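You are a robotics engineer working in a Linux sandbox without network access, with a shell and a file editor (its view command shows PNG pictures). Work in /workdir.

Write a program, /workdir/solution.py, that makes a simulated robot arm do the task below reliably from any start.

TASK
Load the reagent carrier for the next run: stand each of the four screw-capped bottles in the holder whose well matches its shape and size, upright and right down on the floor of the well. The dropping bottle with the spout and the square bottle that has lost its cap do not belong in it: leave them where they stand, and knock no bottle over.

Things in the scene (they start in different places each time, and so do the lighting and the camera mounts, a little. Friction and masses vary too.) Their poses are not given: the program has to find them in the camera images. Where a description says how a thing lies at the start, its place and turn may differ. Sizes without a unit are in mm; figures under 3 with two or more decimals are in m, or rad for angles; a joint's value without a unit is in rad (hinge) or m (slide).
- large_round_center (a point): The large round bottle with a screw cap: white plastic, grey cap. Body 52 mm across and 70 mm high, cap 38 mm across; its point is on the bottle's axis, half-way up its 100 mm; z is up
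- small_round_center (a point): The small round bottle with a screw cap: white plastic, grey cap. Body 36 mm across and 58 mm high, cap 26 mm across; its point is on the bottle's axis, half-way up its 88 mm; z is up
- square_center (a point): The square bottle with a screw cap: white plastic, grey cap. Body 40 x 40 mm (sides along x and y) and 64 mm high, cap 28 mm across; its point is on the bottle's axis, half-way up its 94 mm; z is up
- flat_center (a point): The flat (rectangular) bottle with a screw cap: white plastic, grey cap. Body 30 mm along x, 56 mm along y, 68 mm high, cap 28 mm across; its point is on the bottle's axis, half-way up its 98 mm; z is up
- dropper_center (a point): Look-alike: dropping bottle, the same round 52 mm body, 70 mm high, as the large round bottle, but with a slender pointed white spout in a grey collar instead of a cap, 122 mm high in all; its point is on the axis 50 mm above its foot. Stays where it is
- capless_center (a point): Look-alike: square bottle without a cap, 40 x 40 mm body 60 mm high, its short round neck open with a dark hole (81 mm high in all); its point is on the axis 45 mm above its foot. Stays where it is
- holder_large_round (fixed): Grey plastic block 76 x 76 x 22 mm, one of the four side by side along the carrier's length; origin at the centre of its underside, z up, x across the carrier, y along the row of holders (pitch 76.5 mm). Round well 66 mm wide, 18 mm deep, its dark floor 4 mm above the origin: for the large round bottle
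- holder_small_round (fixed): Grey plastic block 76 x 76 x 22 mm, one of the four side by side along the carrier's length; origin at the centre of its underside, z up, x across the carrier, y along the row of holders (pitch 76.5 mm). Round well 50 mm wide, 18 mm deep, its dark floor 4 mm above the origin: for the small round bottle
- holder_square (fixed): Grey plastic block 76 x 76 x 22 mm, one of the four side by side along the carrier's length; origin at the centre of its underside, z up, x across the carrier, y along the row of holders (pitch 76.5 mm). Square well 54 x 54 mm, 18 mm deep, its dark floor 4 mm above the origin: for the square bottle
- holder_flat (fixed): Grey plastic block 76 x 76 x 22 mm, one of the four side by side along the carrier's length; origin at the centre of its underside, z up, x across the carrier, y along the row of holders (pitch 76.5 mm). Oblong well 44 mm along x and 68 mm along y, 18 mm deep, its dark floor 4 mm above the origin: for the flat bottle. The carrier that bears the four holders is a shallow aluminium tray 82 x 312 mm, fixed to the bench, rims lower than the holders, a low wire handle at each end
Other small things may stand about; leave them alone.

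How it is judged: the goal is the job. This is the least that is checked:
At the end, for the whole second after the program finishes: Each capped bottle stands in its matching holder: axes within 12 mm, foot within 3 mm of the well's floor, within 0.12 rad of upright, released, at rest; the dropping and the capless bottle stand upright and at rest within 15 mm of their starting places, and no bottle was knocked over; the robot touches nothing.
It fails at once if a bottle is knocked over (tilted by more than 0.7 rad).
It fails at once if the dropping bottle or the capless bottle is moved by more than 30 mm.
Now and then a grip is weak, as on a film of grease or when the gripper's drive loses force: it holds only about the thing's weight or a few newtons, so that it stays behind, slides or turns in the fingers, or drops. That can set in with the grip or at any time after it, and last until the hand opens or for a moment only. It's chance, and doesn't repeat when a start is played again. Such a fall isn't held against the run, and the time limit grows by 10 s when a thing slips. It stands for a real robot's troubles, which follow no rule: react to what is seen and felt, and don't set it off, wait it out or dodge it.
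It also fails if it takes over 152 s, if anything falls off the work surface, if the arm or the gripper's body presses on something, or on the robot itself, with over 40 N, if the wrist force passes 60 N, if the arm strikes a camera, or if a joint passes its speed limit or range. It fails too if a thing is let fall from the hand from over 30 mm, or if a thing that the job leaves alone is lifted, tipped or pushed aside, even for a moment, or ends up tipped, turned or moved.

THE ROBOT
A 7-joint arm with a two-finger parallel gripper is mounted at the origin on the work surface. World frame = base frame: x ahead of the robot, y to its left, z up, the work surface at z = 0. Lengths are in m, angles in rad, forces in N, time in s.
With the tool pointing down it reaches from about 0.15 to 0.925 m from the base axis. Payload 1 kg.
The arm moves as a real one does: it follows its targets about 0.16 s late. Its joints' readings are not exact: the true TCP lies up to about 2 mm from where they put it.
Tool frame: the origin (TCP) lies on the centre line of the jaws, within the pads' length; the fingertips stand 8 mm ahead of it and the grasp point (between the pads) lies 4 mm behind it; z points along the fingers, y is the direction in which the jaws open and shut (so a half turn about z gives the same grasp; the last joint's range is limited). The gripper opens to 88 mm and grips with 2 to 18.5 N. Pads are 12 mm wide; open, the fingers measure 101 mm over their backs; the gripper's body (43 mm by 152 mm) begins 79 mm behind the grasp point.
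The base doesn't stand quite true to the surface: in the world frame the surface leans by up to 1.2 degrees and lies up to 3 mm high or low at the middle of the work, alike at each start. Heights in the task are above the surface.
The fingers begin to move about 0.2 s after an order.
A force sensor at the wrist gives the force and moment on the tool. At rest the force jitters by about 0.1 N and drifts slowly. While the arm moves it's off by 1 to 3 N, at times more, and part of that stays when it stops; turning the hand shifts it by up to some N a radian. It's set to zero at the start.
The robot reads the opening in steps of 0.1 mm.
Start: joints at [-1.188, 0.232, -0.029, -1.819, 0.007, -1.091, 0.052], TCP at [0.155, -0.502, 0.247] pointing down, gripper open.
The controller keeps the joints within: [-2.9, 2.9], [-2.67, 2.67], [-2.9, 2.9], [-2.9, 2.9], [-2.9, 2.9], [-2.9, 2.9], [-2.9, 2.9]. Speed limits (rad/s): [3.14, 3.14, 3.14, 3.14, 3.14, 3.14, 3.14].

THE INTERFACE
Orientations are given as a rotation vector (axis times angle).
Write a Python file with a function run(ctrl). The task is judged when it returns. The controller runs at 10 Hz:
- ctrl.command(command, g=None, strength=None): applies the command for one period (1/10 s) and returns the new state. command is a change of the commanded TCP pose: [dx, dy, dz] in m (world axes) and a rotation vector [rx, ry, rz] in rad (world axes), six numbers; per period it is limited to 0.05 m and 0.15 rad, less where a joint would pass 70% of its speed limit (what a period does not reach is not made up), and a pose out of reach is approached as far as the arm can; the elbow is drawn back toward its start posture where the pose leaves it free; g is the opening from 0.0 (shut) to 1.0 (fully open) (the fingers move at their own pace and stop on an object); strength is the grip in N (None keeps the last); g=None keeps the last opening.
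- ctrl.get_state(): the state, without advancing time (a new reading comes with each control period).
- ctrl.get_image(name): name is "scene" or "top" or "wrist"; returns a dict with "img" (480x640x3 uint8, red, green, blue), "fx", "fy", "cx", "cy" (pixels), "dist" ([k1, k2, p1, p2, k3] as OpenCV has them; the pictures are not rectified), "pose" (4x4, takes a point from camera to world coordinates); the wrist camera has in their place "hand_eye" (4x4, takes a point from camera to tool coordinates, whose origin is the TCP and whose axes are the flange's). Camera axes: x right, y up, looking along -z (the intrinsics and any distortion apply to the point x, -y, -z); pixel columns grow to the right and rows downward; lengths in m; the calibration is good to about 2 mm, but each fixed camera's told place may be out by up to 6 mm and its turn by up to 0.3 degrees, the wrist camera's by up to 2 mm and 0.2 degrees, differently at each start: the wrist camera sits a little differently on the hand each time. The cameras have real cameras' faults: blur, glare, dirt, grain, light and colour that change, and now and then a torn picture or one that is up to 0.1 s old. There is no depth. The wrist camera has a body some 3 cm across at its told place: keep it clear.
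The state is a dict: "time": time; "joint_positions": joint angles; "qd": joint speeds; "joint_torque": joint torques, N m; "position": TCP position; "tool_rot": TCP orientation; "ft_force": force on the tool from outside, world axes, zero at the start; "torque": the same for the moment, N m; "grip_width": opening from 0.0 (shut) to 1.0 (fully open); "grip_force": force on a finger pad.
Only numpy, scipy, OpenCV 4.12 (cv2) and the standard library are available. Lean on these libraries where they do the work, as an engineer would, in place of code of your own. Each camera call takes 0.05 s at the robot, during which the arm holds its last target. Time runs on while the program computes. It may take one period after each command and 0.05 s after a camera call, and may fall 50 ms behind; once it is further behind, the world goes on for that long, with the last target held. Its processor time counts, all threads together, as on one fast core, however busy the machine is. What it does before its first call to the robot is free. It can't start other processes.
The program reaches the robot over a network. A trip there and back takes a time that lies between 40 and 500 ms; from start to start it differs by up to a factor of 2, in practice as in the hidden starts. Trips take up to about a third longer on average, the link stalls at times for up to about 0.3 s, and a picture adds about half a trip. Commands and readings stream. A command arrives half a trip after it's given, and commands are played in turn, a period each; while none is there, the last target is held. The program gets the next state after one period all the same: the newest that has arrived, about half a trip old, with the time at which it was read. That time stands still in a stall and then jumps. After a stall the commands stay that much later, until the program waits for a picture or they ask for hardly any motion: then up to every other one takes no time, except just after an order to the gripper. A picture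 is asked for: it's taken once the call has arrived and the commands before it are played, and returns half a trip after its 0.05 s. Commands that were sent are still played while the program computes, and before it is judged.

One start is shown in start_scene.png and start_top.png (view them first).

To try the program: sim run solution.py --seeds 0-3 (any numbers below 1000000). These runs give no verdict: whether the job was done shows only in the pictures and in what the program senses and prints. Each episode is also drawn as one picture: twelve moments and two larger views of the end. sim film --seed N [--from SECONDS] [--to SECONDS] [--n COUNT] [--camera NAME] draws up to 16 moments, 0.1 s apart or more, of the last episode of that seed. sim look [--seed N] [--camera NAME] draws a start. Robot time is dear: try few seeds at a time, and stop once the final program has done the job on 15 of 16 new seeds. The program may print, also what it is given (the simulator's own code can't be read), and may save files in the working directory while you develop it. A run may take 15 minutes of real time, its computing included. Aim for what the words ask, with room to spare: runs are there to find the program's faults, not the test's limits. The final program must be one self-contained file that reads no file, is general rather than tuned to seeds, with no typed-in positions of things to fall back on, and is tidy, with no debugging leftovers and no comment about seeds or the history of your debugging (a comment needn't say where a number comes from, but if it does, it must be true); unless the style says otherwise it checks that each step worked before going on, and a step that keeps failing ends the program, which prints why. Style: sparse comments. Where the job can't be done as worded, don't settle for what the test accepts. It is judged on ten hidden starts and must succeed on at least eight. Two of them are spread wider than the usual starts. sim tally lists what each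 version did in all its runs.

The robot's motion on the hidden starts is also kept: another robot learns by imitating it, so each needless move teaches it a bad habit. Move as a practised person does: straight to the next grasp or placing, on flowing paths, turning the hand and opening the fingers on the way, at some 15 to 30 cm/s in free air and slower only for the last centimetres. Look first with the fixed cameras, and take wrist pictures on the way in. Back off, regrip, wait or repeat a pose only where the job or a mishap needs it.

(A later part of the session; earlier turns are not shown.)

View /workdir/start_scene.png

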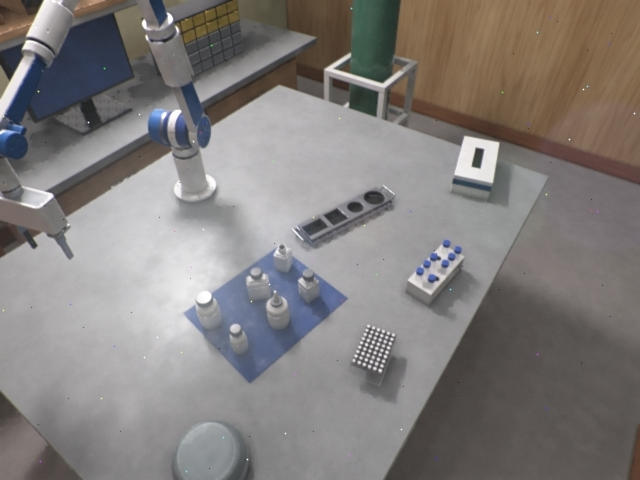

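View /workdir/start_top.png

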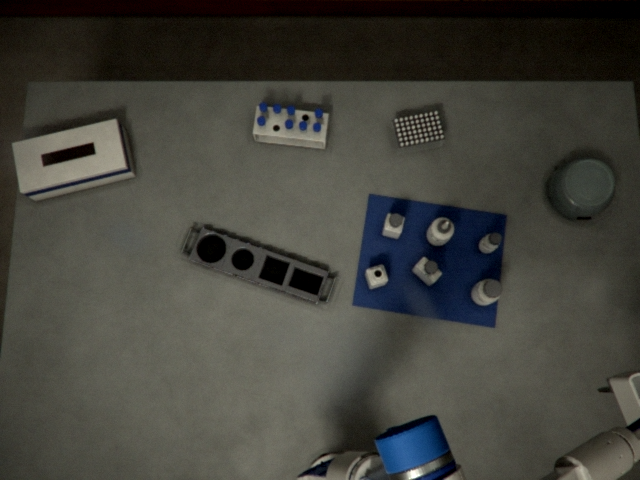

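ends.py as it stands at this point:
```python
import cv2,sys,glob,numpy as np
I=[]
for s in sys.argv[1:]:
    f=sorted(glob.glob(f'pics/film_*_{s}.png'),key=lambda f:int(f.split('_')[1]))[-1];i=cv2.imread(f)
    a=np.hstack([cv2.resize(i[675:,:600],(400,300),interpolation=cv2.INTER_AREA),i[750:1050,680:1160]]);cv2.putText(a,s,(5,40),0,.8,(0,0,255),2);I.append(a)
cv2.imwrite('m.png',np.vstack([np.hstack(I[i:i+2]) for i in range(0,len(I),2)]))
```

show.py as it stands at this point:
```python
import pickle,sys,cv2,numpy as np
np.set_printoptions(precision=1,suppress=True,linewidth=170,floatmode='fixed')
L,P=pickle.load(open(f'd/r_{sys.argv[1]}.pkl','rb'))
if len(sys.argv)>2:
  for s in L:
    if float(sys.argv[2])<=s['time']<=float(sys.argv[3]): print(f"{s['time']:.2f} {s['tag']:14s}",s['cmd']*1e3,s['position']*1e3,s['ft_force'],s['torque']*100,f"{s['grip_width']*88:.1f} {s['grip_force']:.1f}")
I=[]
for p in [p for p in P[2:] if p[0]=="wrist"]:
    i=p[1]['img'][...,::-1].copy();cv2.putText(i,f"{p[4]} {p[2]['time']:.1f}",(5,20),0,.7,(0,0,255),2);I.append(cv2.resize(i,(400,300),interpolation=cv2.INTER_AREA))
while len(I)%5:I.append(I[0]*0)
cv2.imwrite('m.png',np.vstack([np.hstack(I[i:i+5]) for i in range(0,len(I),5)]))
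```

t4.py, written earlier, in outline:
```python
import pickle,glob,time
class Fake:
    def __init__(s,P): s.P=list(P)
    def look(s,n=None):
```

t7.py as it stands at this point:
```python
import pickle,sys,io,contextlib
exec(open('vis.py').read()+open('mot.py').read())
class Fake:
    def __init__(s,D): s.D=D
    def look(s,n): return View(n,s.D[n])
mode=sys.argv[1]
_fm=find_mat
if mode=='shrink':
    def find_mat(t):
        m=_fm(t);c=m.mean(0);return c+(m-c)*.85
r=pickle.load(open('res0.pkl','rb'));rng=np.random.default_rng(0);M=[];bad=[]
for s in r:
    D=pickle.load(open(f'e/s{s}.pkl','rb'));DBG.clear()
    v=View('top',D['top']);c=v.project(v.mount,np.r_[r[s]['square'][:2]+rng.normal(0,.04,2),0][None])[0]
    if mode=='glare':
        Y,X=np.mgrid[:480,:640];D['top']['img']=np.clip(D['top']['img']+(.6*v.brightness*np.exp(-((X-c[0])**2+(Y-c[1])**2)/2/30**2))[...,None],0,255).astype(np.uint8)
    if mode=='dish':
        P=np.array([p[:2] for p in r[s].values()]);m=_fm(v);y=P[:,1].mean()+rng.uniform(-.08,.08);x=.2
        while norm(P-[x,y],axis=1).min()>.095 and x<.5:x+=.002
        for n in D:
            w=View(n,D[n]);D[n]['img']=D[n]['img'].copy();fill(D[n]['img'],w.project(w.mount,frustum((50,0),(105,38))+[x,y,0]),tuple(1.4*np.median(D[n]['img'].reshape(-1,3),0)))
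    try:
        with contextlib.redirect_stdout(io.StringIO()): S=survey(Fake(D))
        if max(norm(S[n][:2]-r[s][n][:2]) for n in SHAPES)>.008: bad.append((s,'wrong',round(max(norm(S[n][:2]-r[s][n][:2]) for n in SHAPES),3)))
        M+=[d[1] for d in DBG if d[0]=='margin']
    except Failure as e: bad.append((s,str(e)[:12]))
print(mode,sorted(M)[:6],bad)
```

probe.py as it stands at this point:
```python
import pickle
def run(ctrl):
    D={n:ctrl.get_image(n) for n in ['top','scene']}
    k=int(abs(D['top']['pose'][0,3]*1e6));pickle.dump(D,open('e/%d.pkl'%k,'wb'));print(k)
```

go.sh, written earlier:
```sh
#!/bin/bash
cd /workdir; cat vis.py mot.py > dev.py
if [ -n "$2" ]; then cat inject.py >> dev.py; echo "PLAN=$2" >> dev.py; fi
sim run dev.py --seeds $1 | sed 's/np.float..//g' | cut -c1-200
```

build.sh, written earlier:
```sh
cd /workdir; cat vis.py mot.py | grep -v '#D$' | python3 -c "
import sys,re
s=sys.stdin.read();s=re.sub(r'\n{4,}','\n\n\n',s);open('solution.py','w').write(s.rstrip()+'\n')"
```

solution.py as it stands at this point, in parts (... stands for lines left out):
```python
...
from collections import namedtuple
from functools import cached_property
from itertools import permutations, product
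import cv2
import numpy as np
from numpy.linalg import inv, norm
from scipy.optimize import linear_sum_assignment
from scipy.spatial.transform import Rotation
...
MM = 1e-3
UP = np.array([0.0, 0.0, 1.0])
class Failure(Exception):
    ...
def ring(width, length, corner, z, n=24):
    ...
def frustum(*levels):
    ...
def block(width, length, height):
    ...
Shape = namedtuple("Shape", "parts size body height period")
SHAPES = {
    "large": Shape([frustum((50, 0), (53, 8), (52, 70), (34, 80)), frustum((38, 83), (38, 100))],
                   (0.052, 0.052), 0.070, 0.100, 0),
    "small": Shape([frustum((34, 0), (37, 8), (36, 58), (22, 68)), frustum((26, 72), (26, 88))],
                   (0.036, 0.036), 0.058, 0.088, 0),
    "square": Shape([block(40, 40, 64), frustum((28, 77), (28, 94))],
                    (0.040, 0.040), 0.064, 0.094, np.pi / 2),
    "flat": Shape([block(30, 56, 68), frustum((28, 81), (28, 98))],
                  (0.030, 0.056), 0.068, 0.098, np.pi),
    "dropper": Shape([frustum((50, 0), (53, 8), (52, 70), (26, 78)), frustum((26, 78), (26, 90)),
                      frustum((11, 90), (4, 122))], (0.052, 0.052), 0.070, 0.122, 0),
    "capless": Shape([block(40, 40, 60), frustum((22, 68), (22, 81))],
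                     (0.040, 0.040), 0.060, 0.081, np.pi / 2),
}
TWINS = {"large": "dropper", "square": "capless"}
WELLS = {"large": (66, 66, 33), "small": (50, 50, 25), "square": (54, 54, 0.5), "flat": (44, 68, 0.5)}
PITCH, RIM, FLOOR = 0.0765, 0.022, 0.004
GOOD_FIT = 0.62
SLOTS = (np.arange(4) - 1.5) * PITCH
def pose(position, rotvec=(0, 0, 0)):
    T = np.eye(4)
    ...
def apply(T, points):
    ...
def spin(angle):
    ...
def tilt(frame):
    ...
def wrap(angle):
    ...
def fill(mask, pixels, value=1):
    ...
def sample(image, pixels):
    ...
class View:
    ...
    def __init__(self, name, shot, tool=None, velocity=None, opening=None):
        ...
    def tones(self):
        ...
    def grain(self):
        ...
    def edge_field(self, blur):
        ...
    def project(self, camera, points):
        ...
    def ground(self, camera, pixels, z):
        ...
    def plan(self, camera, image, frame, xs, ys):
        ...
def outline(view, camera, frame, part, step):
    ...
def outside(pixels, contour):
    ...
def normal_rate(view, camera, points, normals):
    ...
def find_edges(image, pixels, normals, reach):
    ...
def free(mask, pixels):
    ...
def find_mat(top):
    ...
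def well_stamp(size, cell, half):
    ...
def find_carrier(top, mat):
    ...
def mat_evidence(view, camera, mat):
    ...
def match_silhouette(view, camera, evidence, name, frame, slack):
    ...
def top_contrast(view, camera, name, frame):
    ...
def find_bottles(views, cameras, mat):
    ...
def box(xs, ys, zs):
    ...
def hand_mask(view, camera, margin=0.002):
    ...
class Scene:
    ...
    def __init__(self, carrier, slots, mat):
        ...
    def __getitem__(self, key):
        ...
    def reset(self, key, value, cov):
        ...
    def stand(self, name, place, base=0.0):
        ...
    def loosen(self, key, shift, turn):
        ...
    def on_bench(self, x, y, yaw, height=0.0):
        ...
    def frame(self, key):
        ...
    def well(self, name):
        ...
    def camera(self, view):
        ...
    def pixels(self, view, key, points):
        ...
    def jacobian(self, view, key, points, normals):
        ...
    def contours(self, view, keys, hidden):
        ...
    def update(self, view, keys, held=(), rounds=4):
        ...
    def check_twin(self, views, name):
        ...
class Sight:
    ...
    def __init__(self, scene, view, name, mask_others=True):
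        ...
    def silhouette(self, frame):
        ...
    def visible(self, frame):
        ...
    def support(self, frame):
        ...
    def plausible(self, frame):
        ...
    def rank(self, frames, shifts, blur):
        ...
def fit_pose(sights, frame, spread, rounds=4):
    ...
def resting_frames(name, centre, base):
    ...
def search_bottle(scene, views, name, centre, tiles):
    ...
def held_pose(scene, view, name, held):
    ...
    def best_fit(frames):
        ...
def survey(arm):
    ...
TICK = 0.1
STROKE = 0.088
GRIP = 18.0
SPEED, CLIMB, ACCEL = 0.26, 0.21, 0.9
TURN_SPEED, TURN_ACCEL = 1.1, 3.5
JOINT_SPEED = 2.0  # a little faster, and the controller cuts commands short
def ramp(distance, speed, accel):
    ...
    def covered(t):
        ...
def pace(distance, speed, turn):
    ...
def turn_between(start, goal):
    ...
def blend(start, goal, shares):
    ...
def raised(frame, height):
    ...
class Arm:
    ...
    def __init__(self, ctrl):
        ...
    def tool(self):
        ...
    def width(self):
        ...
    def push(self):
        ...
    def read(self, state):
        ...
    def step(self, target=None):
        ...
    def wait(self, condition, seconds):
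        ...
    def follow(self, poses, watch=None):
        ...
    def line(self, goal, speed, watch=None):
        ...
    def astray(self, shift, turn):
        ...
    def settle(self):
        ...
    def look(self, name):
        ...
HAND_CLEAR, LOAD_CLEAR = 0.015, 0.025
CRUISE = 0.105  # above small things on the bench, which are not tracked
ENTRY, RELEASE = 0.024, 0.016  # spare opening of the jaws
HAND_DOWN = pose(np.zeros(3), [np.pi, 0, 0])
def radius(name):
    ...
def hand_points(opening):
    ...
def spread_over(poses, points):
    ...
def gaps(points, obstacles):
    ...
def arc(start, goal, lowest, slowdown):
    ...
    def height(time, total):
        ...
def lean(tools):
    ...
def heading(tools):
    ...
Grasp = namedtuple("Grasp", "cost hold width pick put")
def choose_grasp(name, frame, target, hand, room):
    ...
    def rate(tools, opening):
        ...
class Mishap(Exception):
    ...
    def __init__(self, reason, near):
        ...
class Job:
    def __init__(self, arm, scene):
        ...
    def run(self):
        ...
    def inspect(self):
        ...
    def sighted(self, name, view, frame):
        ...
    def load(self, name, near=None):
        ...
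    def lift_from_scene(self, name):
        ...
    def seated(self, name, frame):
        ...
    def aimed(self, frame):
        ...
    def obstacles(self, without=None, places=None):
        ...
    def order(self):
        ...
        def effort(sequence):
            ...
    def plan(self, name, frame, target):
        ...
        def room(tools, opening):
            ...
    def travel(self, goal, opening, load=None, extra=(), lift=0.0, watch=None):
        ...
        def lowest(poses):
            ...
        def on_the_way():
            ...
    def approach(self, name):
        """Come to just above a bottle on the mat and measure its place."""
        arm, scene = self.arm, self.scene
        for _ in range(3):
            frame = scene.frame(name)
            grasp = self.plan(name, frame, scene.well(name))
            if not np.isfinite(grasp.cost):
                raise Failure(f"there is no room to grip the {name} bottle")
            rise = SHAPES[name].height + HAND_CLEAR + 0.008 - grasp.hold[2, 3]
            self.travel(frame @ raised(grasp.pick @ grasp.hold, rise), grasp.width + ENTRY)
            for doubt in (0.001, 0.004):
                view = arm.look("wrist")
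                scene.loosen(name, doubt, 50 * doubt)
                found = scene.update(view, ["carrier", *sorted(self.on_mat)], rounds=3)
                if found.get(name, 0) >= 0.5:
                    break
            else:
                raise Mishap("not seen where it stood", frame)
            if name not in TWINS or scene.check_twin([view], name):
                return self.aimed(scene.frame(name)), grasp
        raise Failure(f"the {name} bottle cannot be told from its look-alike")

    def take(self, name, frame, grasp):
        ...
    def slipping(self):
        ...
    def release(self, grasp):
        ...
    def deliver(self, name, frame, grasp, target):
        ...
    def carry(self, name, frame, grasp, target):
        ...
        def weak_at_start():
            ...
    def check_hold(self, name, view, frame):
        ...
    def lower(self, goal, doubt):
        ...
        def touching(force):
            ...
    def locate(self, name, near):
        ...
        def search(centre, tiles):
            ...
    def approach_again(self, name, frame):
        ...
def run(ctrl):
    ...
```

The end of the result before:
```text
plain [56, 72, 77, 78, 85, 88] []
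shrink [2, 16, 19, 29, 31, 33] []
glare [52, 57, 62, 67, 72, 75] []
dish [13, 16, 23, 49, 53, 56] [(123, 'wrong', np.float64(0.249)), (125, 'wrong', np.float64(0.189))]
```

```bash
cd /workdir; bash build.sh; grep -nE "DBG|LOG|TAG|PICS|open\(|seed" solution.py; sim run solution.py --seeds 300-307 | grep -v drawn; python3 ends.py 300 301 302 303 304 305 306 307
```

View /workdir/m.png

```text
seed 300: ran (35.56 s, 0.87 s of it while the program computed)
  peaks (forces smoothed over 0.04 s; joint_speed as a share of its limit): {'wrist_N': 12.92, 'joint_speed': 0.46}
  printed:
    large bottle: the grip went weak; set back down
    All four bottles are seated.
seed 301: ran (33.29 s, 0.88 s of it while the program computed)
  peaks (forces smoothed over 0.04 s; joint_speed as a share of its limit): {'wrist_N': 15.31, 'joint_speed': 0.47}
  printed:
    All four bottles are seated.
seed 302: ran (34.97 s, 0.9 s of it while the program computed)
  peaks (forces smoothed over 0.04 s; joint_speed as a share of its limit): {'wrist_N': 15.28, 'joint_speed': 0.28}
  printed:
    All four bottles are seated.
seed 303: ran (35.42 s, 0.92 s of it while the program computed)
  peaks (forces smoothed over 0.04 s; joint_speed as a share of its limit): {'wrist_N': 10.16, 'joint_speed': 0.31}
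  printed:
    All four bottles are seated.
seed 304: ran (35.57 s, 0.5 s of it while the program computed)
  peaks (forces smoothed over 0.04 s; joint_speed as a share of its limit): {'wrist_N': 13.31, 'joint_speed': 0.27}
  printed:
    All four bottles are seated.
seed 305: ran (39.7 s, 1.25 s of it while the program computed)
  peaks (forces smoothed over 0.04 s; joint_speed as a share of its limit): {'wrist_N': 11.15, 'joint_speed': 0.28}
  printed:
    flat bottle: not seen where it stood
    All four bottles are seated.
seed 306: ran (35.15 s, 1.84 s of it while the program computed)
  peaks (forces smoothed over 0.04 s; joint_speed as a share of its limit): {'wrist_N': 13.44, 'joint_speed': 0.44}
  printed:
    All four bottles are seated.
seed 307: ran (39.6 s, 0.72 s of it while the program computed)
  peaks (forces smoothed over 0.04 s; joint_speed as a share of its limit): {'wrist_N': 17.11, 'joint_speed': 0.26}
  printed:
    All four bottles are seated.
8 run
```

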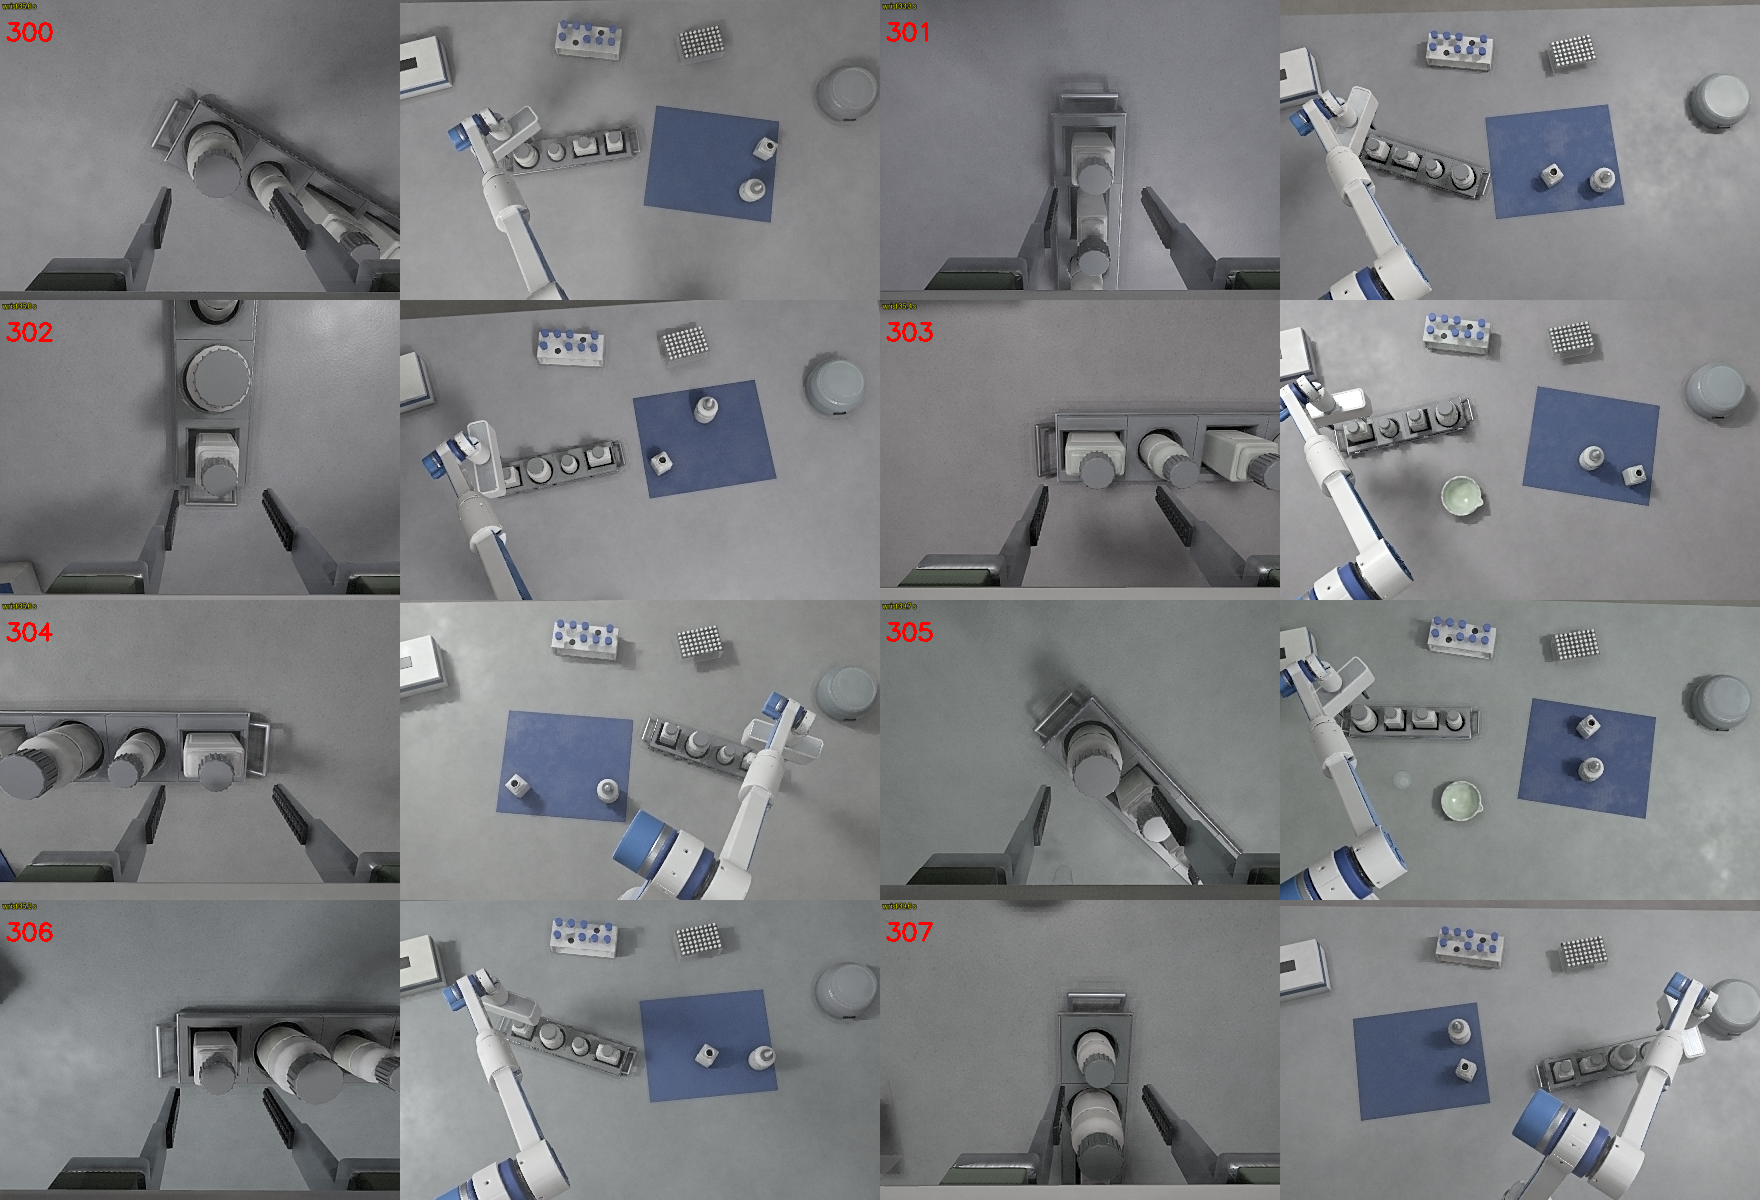

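```bash
cd /workdir; ./go.sh 305 | tee o.txt | grep -E "seed|hover|bottle|search|survey|log"; python3 show.py $(grep -o 'log [0-9]*' o.txt | cut -d' ' -f2)
```

View /workdir/m.png

```text
seed 305: ran (39.43 s, 0.8 s of it while the program computed)
    survey [1.   1.   0.96 0.98] {'large': (0.26997852), 'square': (1.4038465)}
    square hover {'capless': (1.0), 'dropper': (0.85), 'large': (1.0), 'square': (0.85), 'flat': (0.38)} [-0.3 -5.3] [0.2 0.7 1.6] cost 1.0
    small hover {'carrier': (1.0), 'capless': (0.69), 'large': (0.76), 'small': (0.95)} [ 0.2 -0.7] [1.3 1.6 4.9] cost 0.2
    flat hover {'capless': (0.93), 'dropper': (0.84), 'large': (1.0), 'flat': (0.42)} [0.1 0.1] [-0.2  0.1  0.4] cost 1.5
    flat hover {'capless': (0.89), 'dropper': (0.79), 'large': (1.0), 'flat': (0.47)} [0.2 0.2] [-0.6  0.2 -1.9] cost 1.5
    flat bottle: not seen where it stood
     search 0 0.77 (array([ 534., -352.,   -3.]), array([-0.03,  0.01,  1.  ]))
    large hover {'capless': (0.64), 'dropper': (0.82), 'large': (1.0)} [0.8 0.6] [1.3 0.2 4.6] cost 0.7
    All four bottles are seated.
    log 236213
seed 305 drawn, picture: /workdir/pics/film_89_305.png
```

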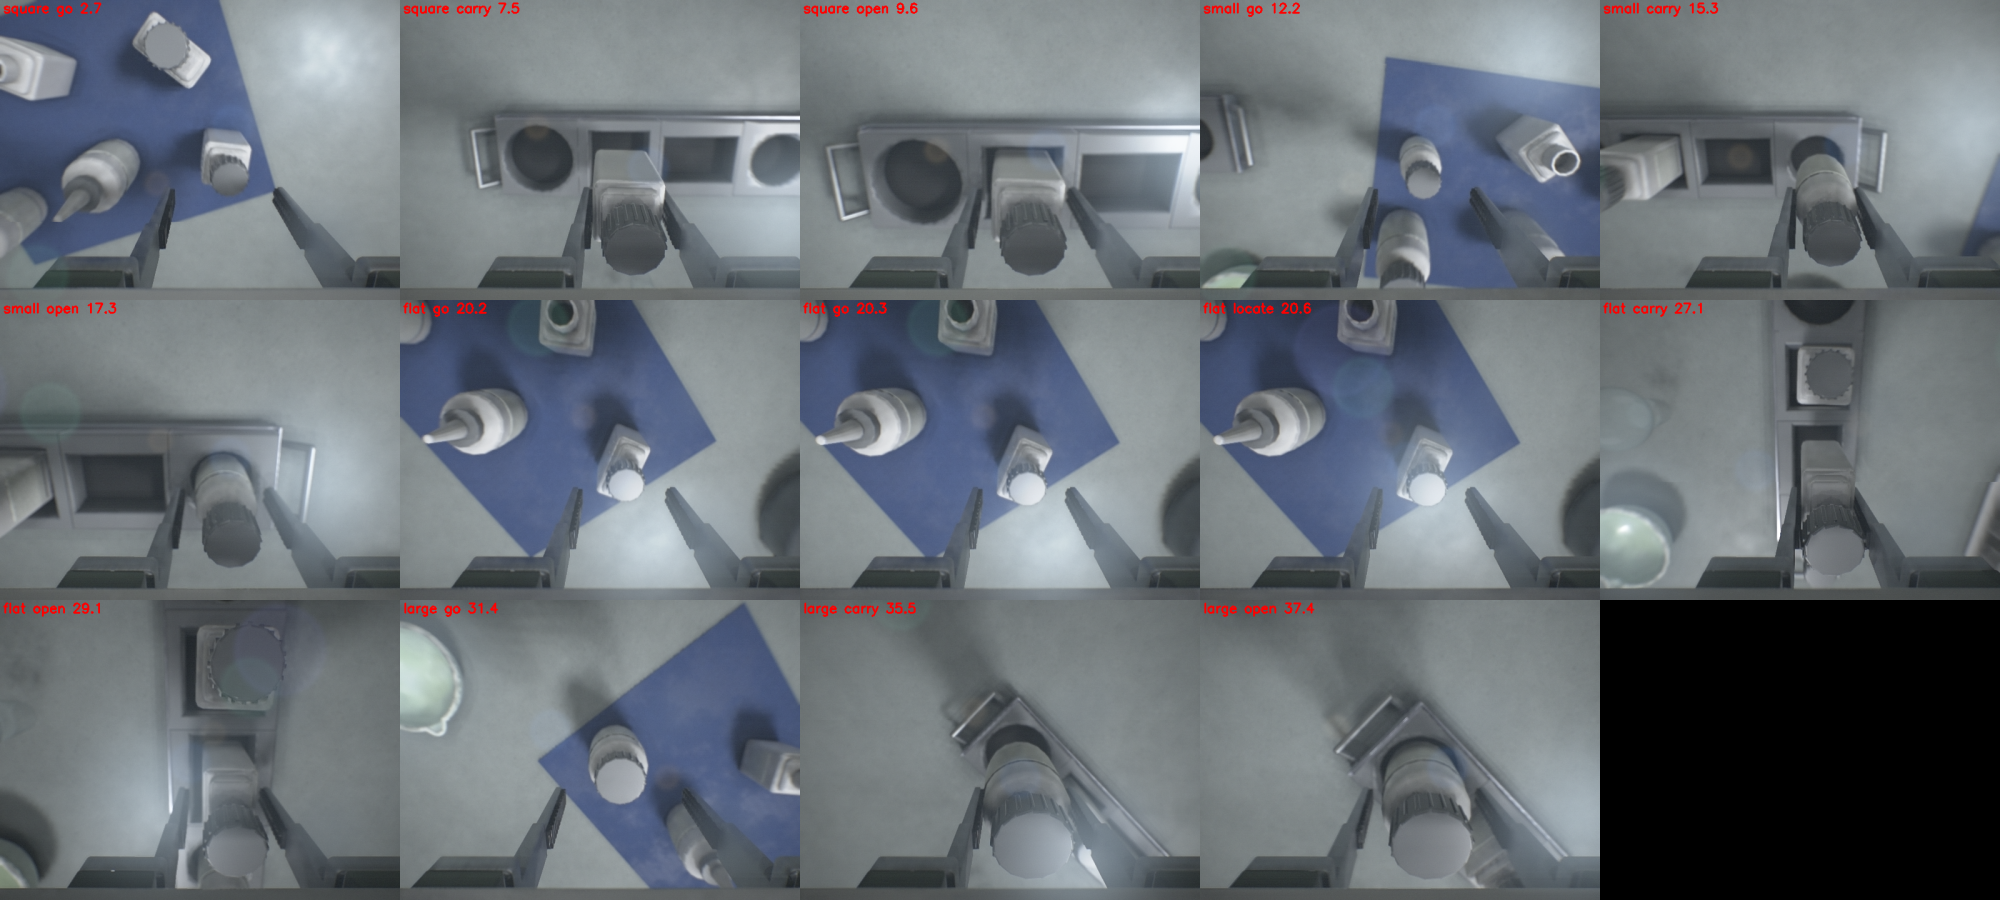

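```bash
cd /workdir; sed -i 's/\* 0.4 \*\* k$/* 0.12 ** (k \/ (rounds - 1))/' vis.py; grep -n "0.12 \*\*" vis.py; cat > t9.py <<'E'
from t4 import *
import copy,io,contextlib,collections
cfg=[(3,.05),(3,.15),(4,.15),(4,.25),(8,.25)]
R=collections.defaultdict(list)
for f in sorted(glob.glob('d/r_*.pkl')):
    L,P=pickle.load(open(f,'rb'));A=Fake(P)
    with contextlib.redirect_stdout(io.StringIO()): S=survey(A)
    while A.P:
        v=A.look();name,ph=A.tag.split()
        if ph=='go' and name in S.base:
            if SHAPES[name].period:
                T=copy.deepcopy(S);T.loosen(name,.003,.3);fo=T.update(v,[name],rounds=12)[name];y=T[name][2];print(f[4:10],name,round(fo,2),round(y-S[name][2],2),end=' | ')
                for c in cfg:
                    for e in (0,-.2,.2,-.35,.35):
                        U=copy.deepcopy(S);U.x[U.at[name][2]]=y+e;U.loosen(name,.001,c[1]);g=U.update(v,[name],rounds=c[0])[name]
                        R[c,abs(e)].append((abs(U[name][2]-y),g))
            S.update(v,list(S.base));S.base.pop(name)
print()
for k,a in R.items(): a=np.array(a);print(k,'ok',(a[:,0]<.06).mean().round(2),'accepted-wrong',((a[:,0]>.12)&(a[:,1]>=.5)).mean().round(2))
E
OMP_NUM_THREADS=1 python3 t9.py
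```

```text
465:                doubt = np.sqrt(((J @ self.cov) * J).sum(1)) * 0.12 ** (k / (rounds - 1))
199648 flat 0.82 0.01 | 199648 square 0.79 -0.08 | 202542 flat 0.94 0.02 | 202542 square 0.98 0.02 | 203532 flat 1.0 0.01 | 203532 square 0.94 0.01 | 209298 square 0.83 0.02 | 209298 flat 0.96 0.0 | 212666 square 1.0 0.01 | 212666 flat 0.94 -0.01 | 212815 square 0.94 -0.07 | 212815 flat 0.92 -0.02 | 213867 flat 0.99 -0.02 | 213867 square 0.79 0.01 | 220452 square 1.0 -0.04 | 220452 flat 0.96 -0.02 | 222258 square 0.96 -0.03 | 222258 flat 0.92 0.03 | 226876 flat 0.94 0.01 | 226876 square 1.0 -0.02 | 234569 flat 1.0 -0.01 | 234569 square 1.0 0.03 | 236213 square 0.9 -0.1 | 236213 flat 0.62 -0.01 | 236695 square 0.97 0.02 | 239143 square 0.95 -0.03 | 239143 flat 0.84 -0.0 | 
((3, 0.05), 0) ok 1.0 accepted-wrong 0.0
((3, 0.05), 0.2) ok 0.96 accepted-wrong 0.0
((3, 0.05), 0.35) ok 0.31 accepted-wrong 0.22
((3, 0.15), 0) ok 1.0 accepted-wrong 0.0
((3, 0.15), 0.2) ok 1.0 accepted-wrong 0.0
((3, 0.15), 0.35) ok 0.98 accepted-wrong 0.0
((4, 0.15), 0) ok 1.0 accepted-wrong 0.0
((4, 0.15), 0.2) ok 1.0 accepted-wrong 0.0
((4, 0.15), 0.35) ok 1.0 accepted-wrong 0.0
((4, 0.25), 0) ok 1.0 accepted-wrong 0.0
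((4, 0.25), 0.2) ok 1.0 accepted-wrong 0.0
((4, 0.25), 0.35) ok 1.0 accepted-wrong 0.0
((8, 0.25), 0) ok 1.0 accepted-wrong 0.0
((8, 0.25), 0.2) ok 1.0 accepted-wrong 0.0
((8, 0.25), 0.35) ok 1.0 accepted-wrong 0.0
```

```bash
cd /workdir; python3 - <<'E'
s=open('mot.py').read()
def rep(a,b):
    global s
    assert a in s,a
    s=s.replace(a,b)
rep("for doubt in (0.001, 0.004):","for shift, turn, rounds in ((0.001, 0.15, 3), (0.004, 0.25, 8)):")
rep("scene.loosen(name, doubt, 50 * doubt)","scene.loosen(name, shift, turn)")
rep('*sorted(self.on_mat)], rounds=3)','*sorted(self.on_mat)], rounds=rounds)')
open('mot.py','w').write(s)
E
bash build.sh; OMP_NUM_THREADS=1 python3 t7.py plain; sim run solution.py --seeds 400-407 | grep -v drawn; python3 ends.py 400 401 402 403 404 405 406 407
```

View /workdir/m.png

```text
plain [56, 72, 77, 78, 85, 88] []
seed 400: ran (34.83 s, 1.1 s of it while the program computed)
  peaks (forces smoothed over 0.04 s; joint_speed as a share of its limit): {'wrist_N': 16.39, 'joint_speed': 0.33}
  printed:
    All four bottles are seated.
seed 401: ran (36.1 s, 0.57 s of it while the program computed)
  peaks (forces smoothed over 0.04 s; joint_speed as a share of its limit): {'wrist_N': 11.85, 'joint_speed': 0.4}
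  printed:
    All four bottles are seated.
seed 402: ran (2.91 s, 0.88 s of it while the program computed)
  peaks (forces smoothed over 0.04 s; joint_speed as a share of its limit): {'wrist_N': 0.01, 'joint_speed': 0.0}
  printed:
    Stopped: the carrier is not in sight
seed 403: ran (35.14 s, 1.24 s of it while the program computed)
  peaks (forces smoothed over 0.04 s; joint_speed as a share of its limit): {'wrist_N': 13.13, 'joint_speed': 0.36}
  printed:
    All four bottles are seated.
seed 404: ran (37.32 s, 1.02 s of it while the program computed)
  peaks (forces smoothed over 0.04 s; joint_speed as a share of its limit): {'wrist_N': 13.24, 'joint_speed': 0.2}
  printed:
    All four bottles are seated.
seed 405: ran (35.17 s, 0.49 s of it while the program computed)
  peaks (forces smoothed over 0.04 s; joint_speed as a share of its limit): {'wrist_N': 12.93, 'joint_speed': 0.17}
  printed:
    All four bottles are seated.
seed 406: ran (36.81 s, 0.94 s of it while the program computed)
  peaks (forces smoothed over 0.04 s; joint_speed as a share of its limit): {'wrist_N': 13.76, 'joint_speed': 0.23}
  printed:
    All four bottles are seated.
seed 407: ran (36.26 s, 0.52 s of it while the program computed)
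  peaks (forces smoothed over 0.04 s; joint_speed as a share of its limit): {'wrist_N': 17.89, 'joint_speed': 0.23}
  printed:
    All four bottles are seated.
8 run
Traceback (most recent call last):
  File "/workdir/ends.py", line 4, in <module>
    f=sorted(glob.glob(f'pics/film_*_{s}.png'),key=lambda f:int(f.split('_')[1]))[-1];i=cv2.imread(f)
      ~~~~~~~~~~~~~~~~~~~~~~~~~~~~~~~~~~~~~~~~~~~~~~~~~~~~~~~~~~~~~~~~~~~~~~~~~~~^^^^
IndexError: list index out of range
```

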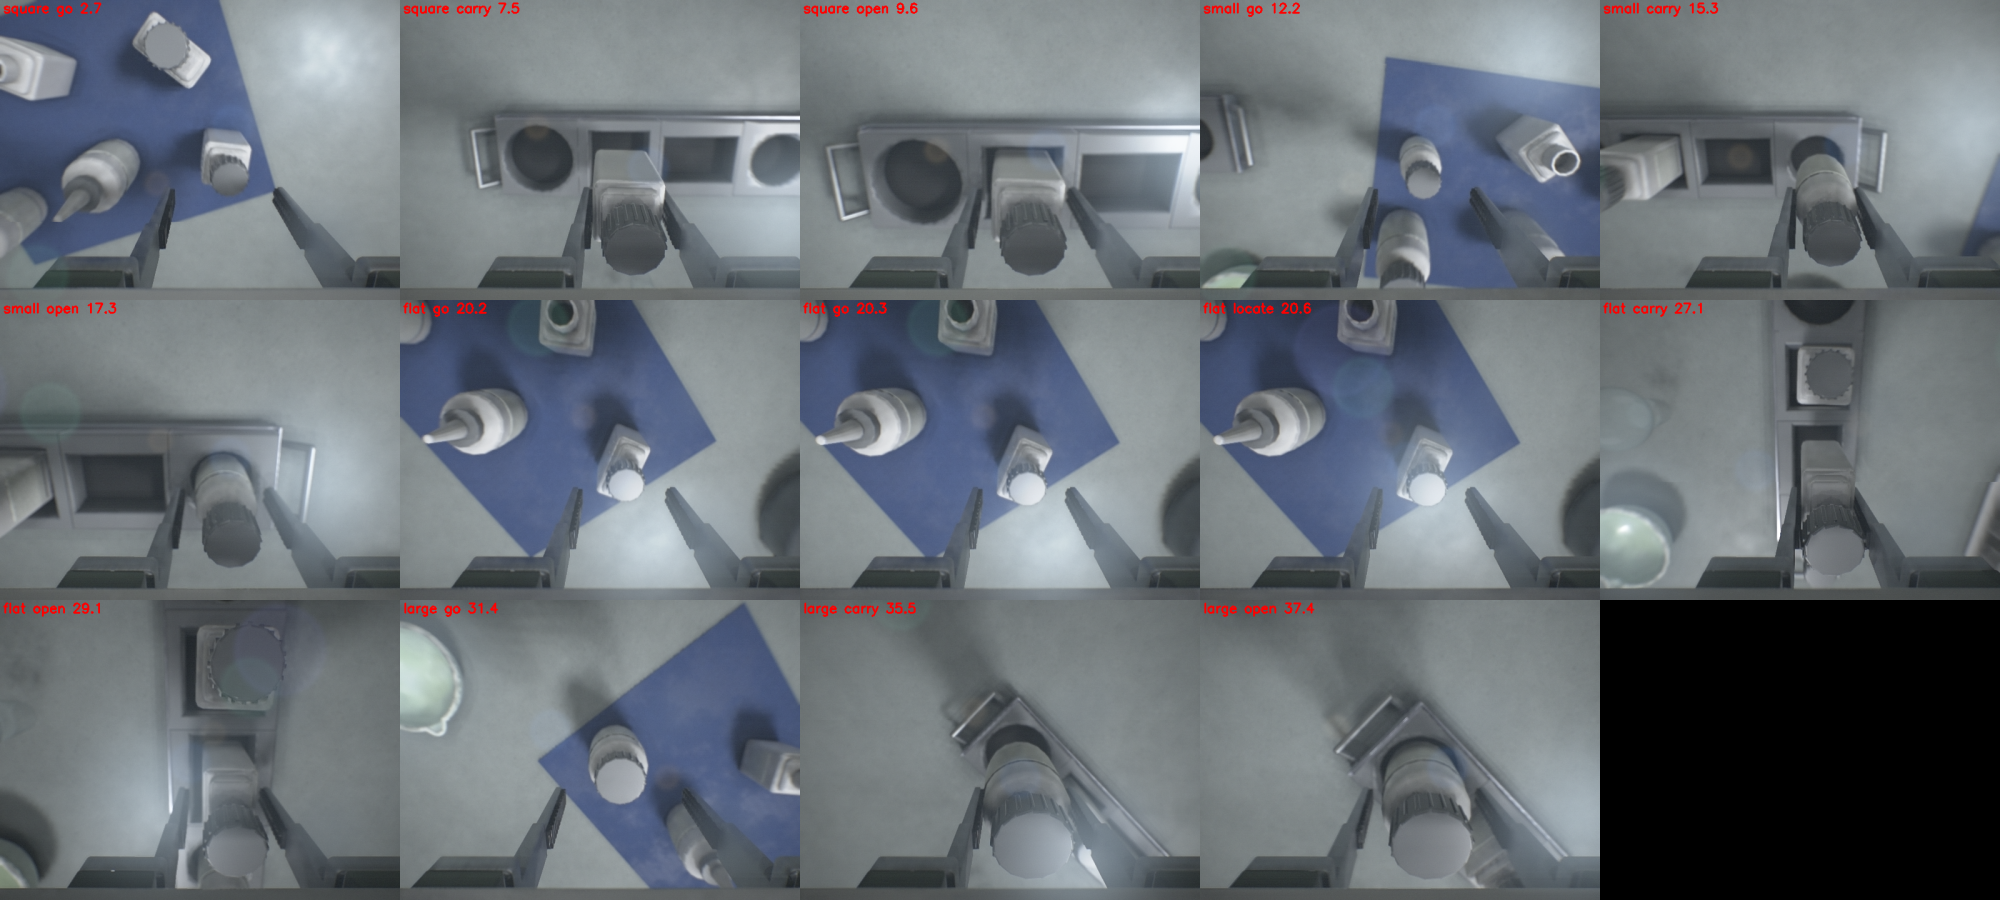

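```bash
cd /workdir; sim run probe.py --seeds 402 | grep -v peaks | paste - - - | awk '/seed/{gsub(":","",$2); print $2,$NF}' | while read s k; do mv e/$k.pkl e/s$s.pkl; done; python3 -c "
import pickle
exec(open('vis.py').read())
D=pickle.load(open('e/s402.pkl','rb'));v=View('top',D['top']);m=find_mat(v);print(m);i=D['top']['img'].copy()
cv2.polylines(i,[v.project(v.mount,m).astype(np.int32)],1,(0,255,0))
cv2.imwrite('m.png',cv2.resize(np.hstack([i,D['scene']['img']])[...,::-1],None,fx=1.5,fy=1.5))"
```

View /workdir/m.png

```text
[[ 0.40310946 -0.35151693  0.        ]
 [ 0.38879245 -0.02222642  0.        ]
 [ 0.65923777 -0.01046785  0.        ]
 [ 0.6735548  -0.33975842  0.        ]]
```

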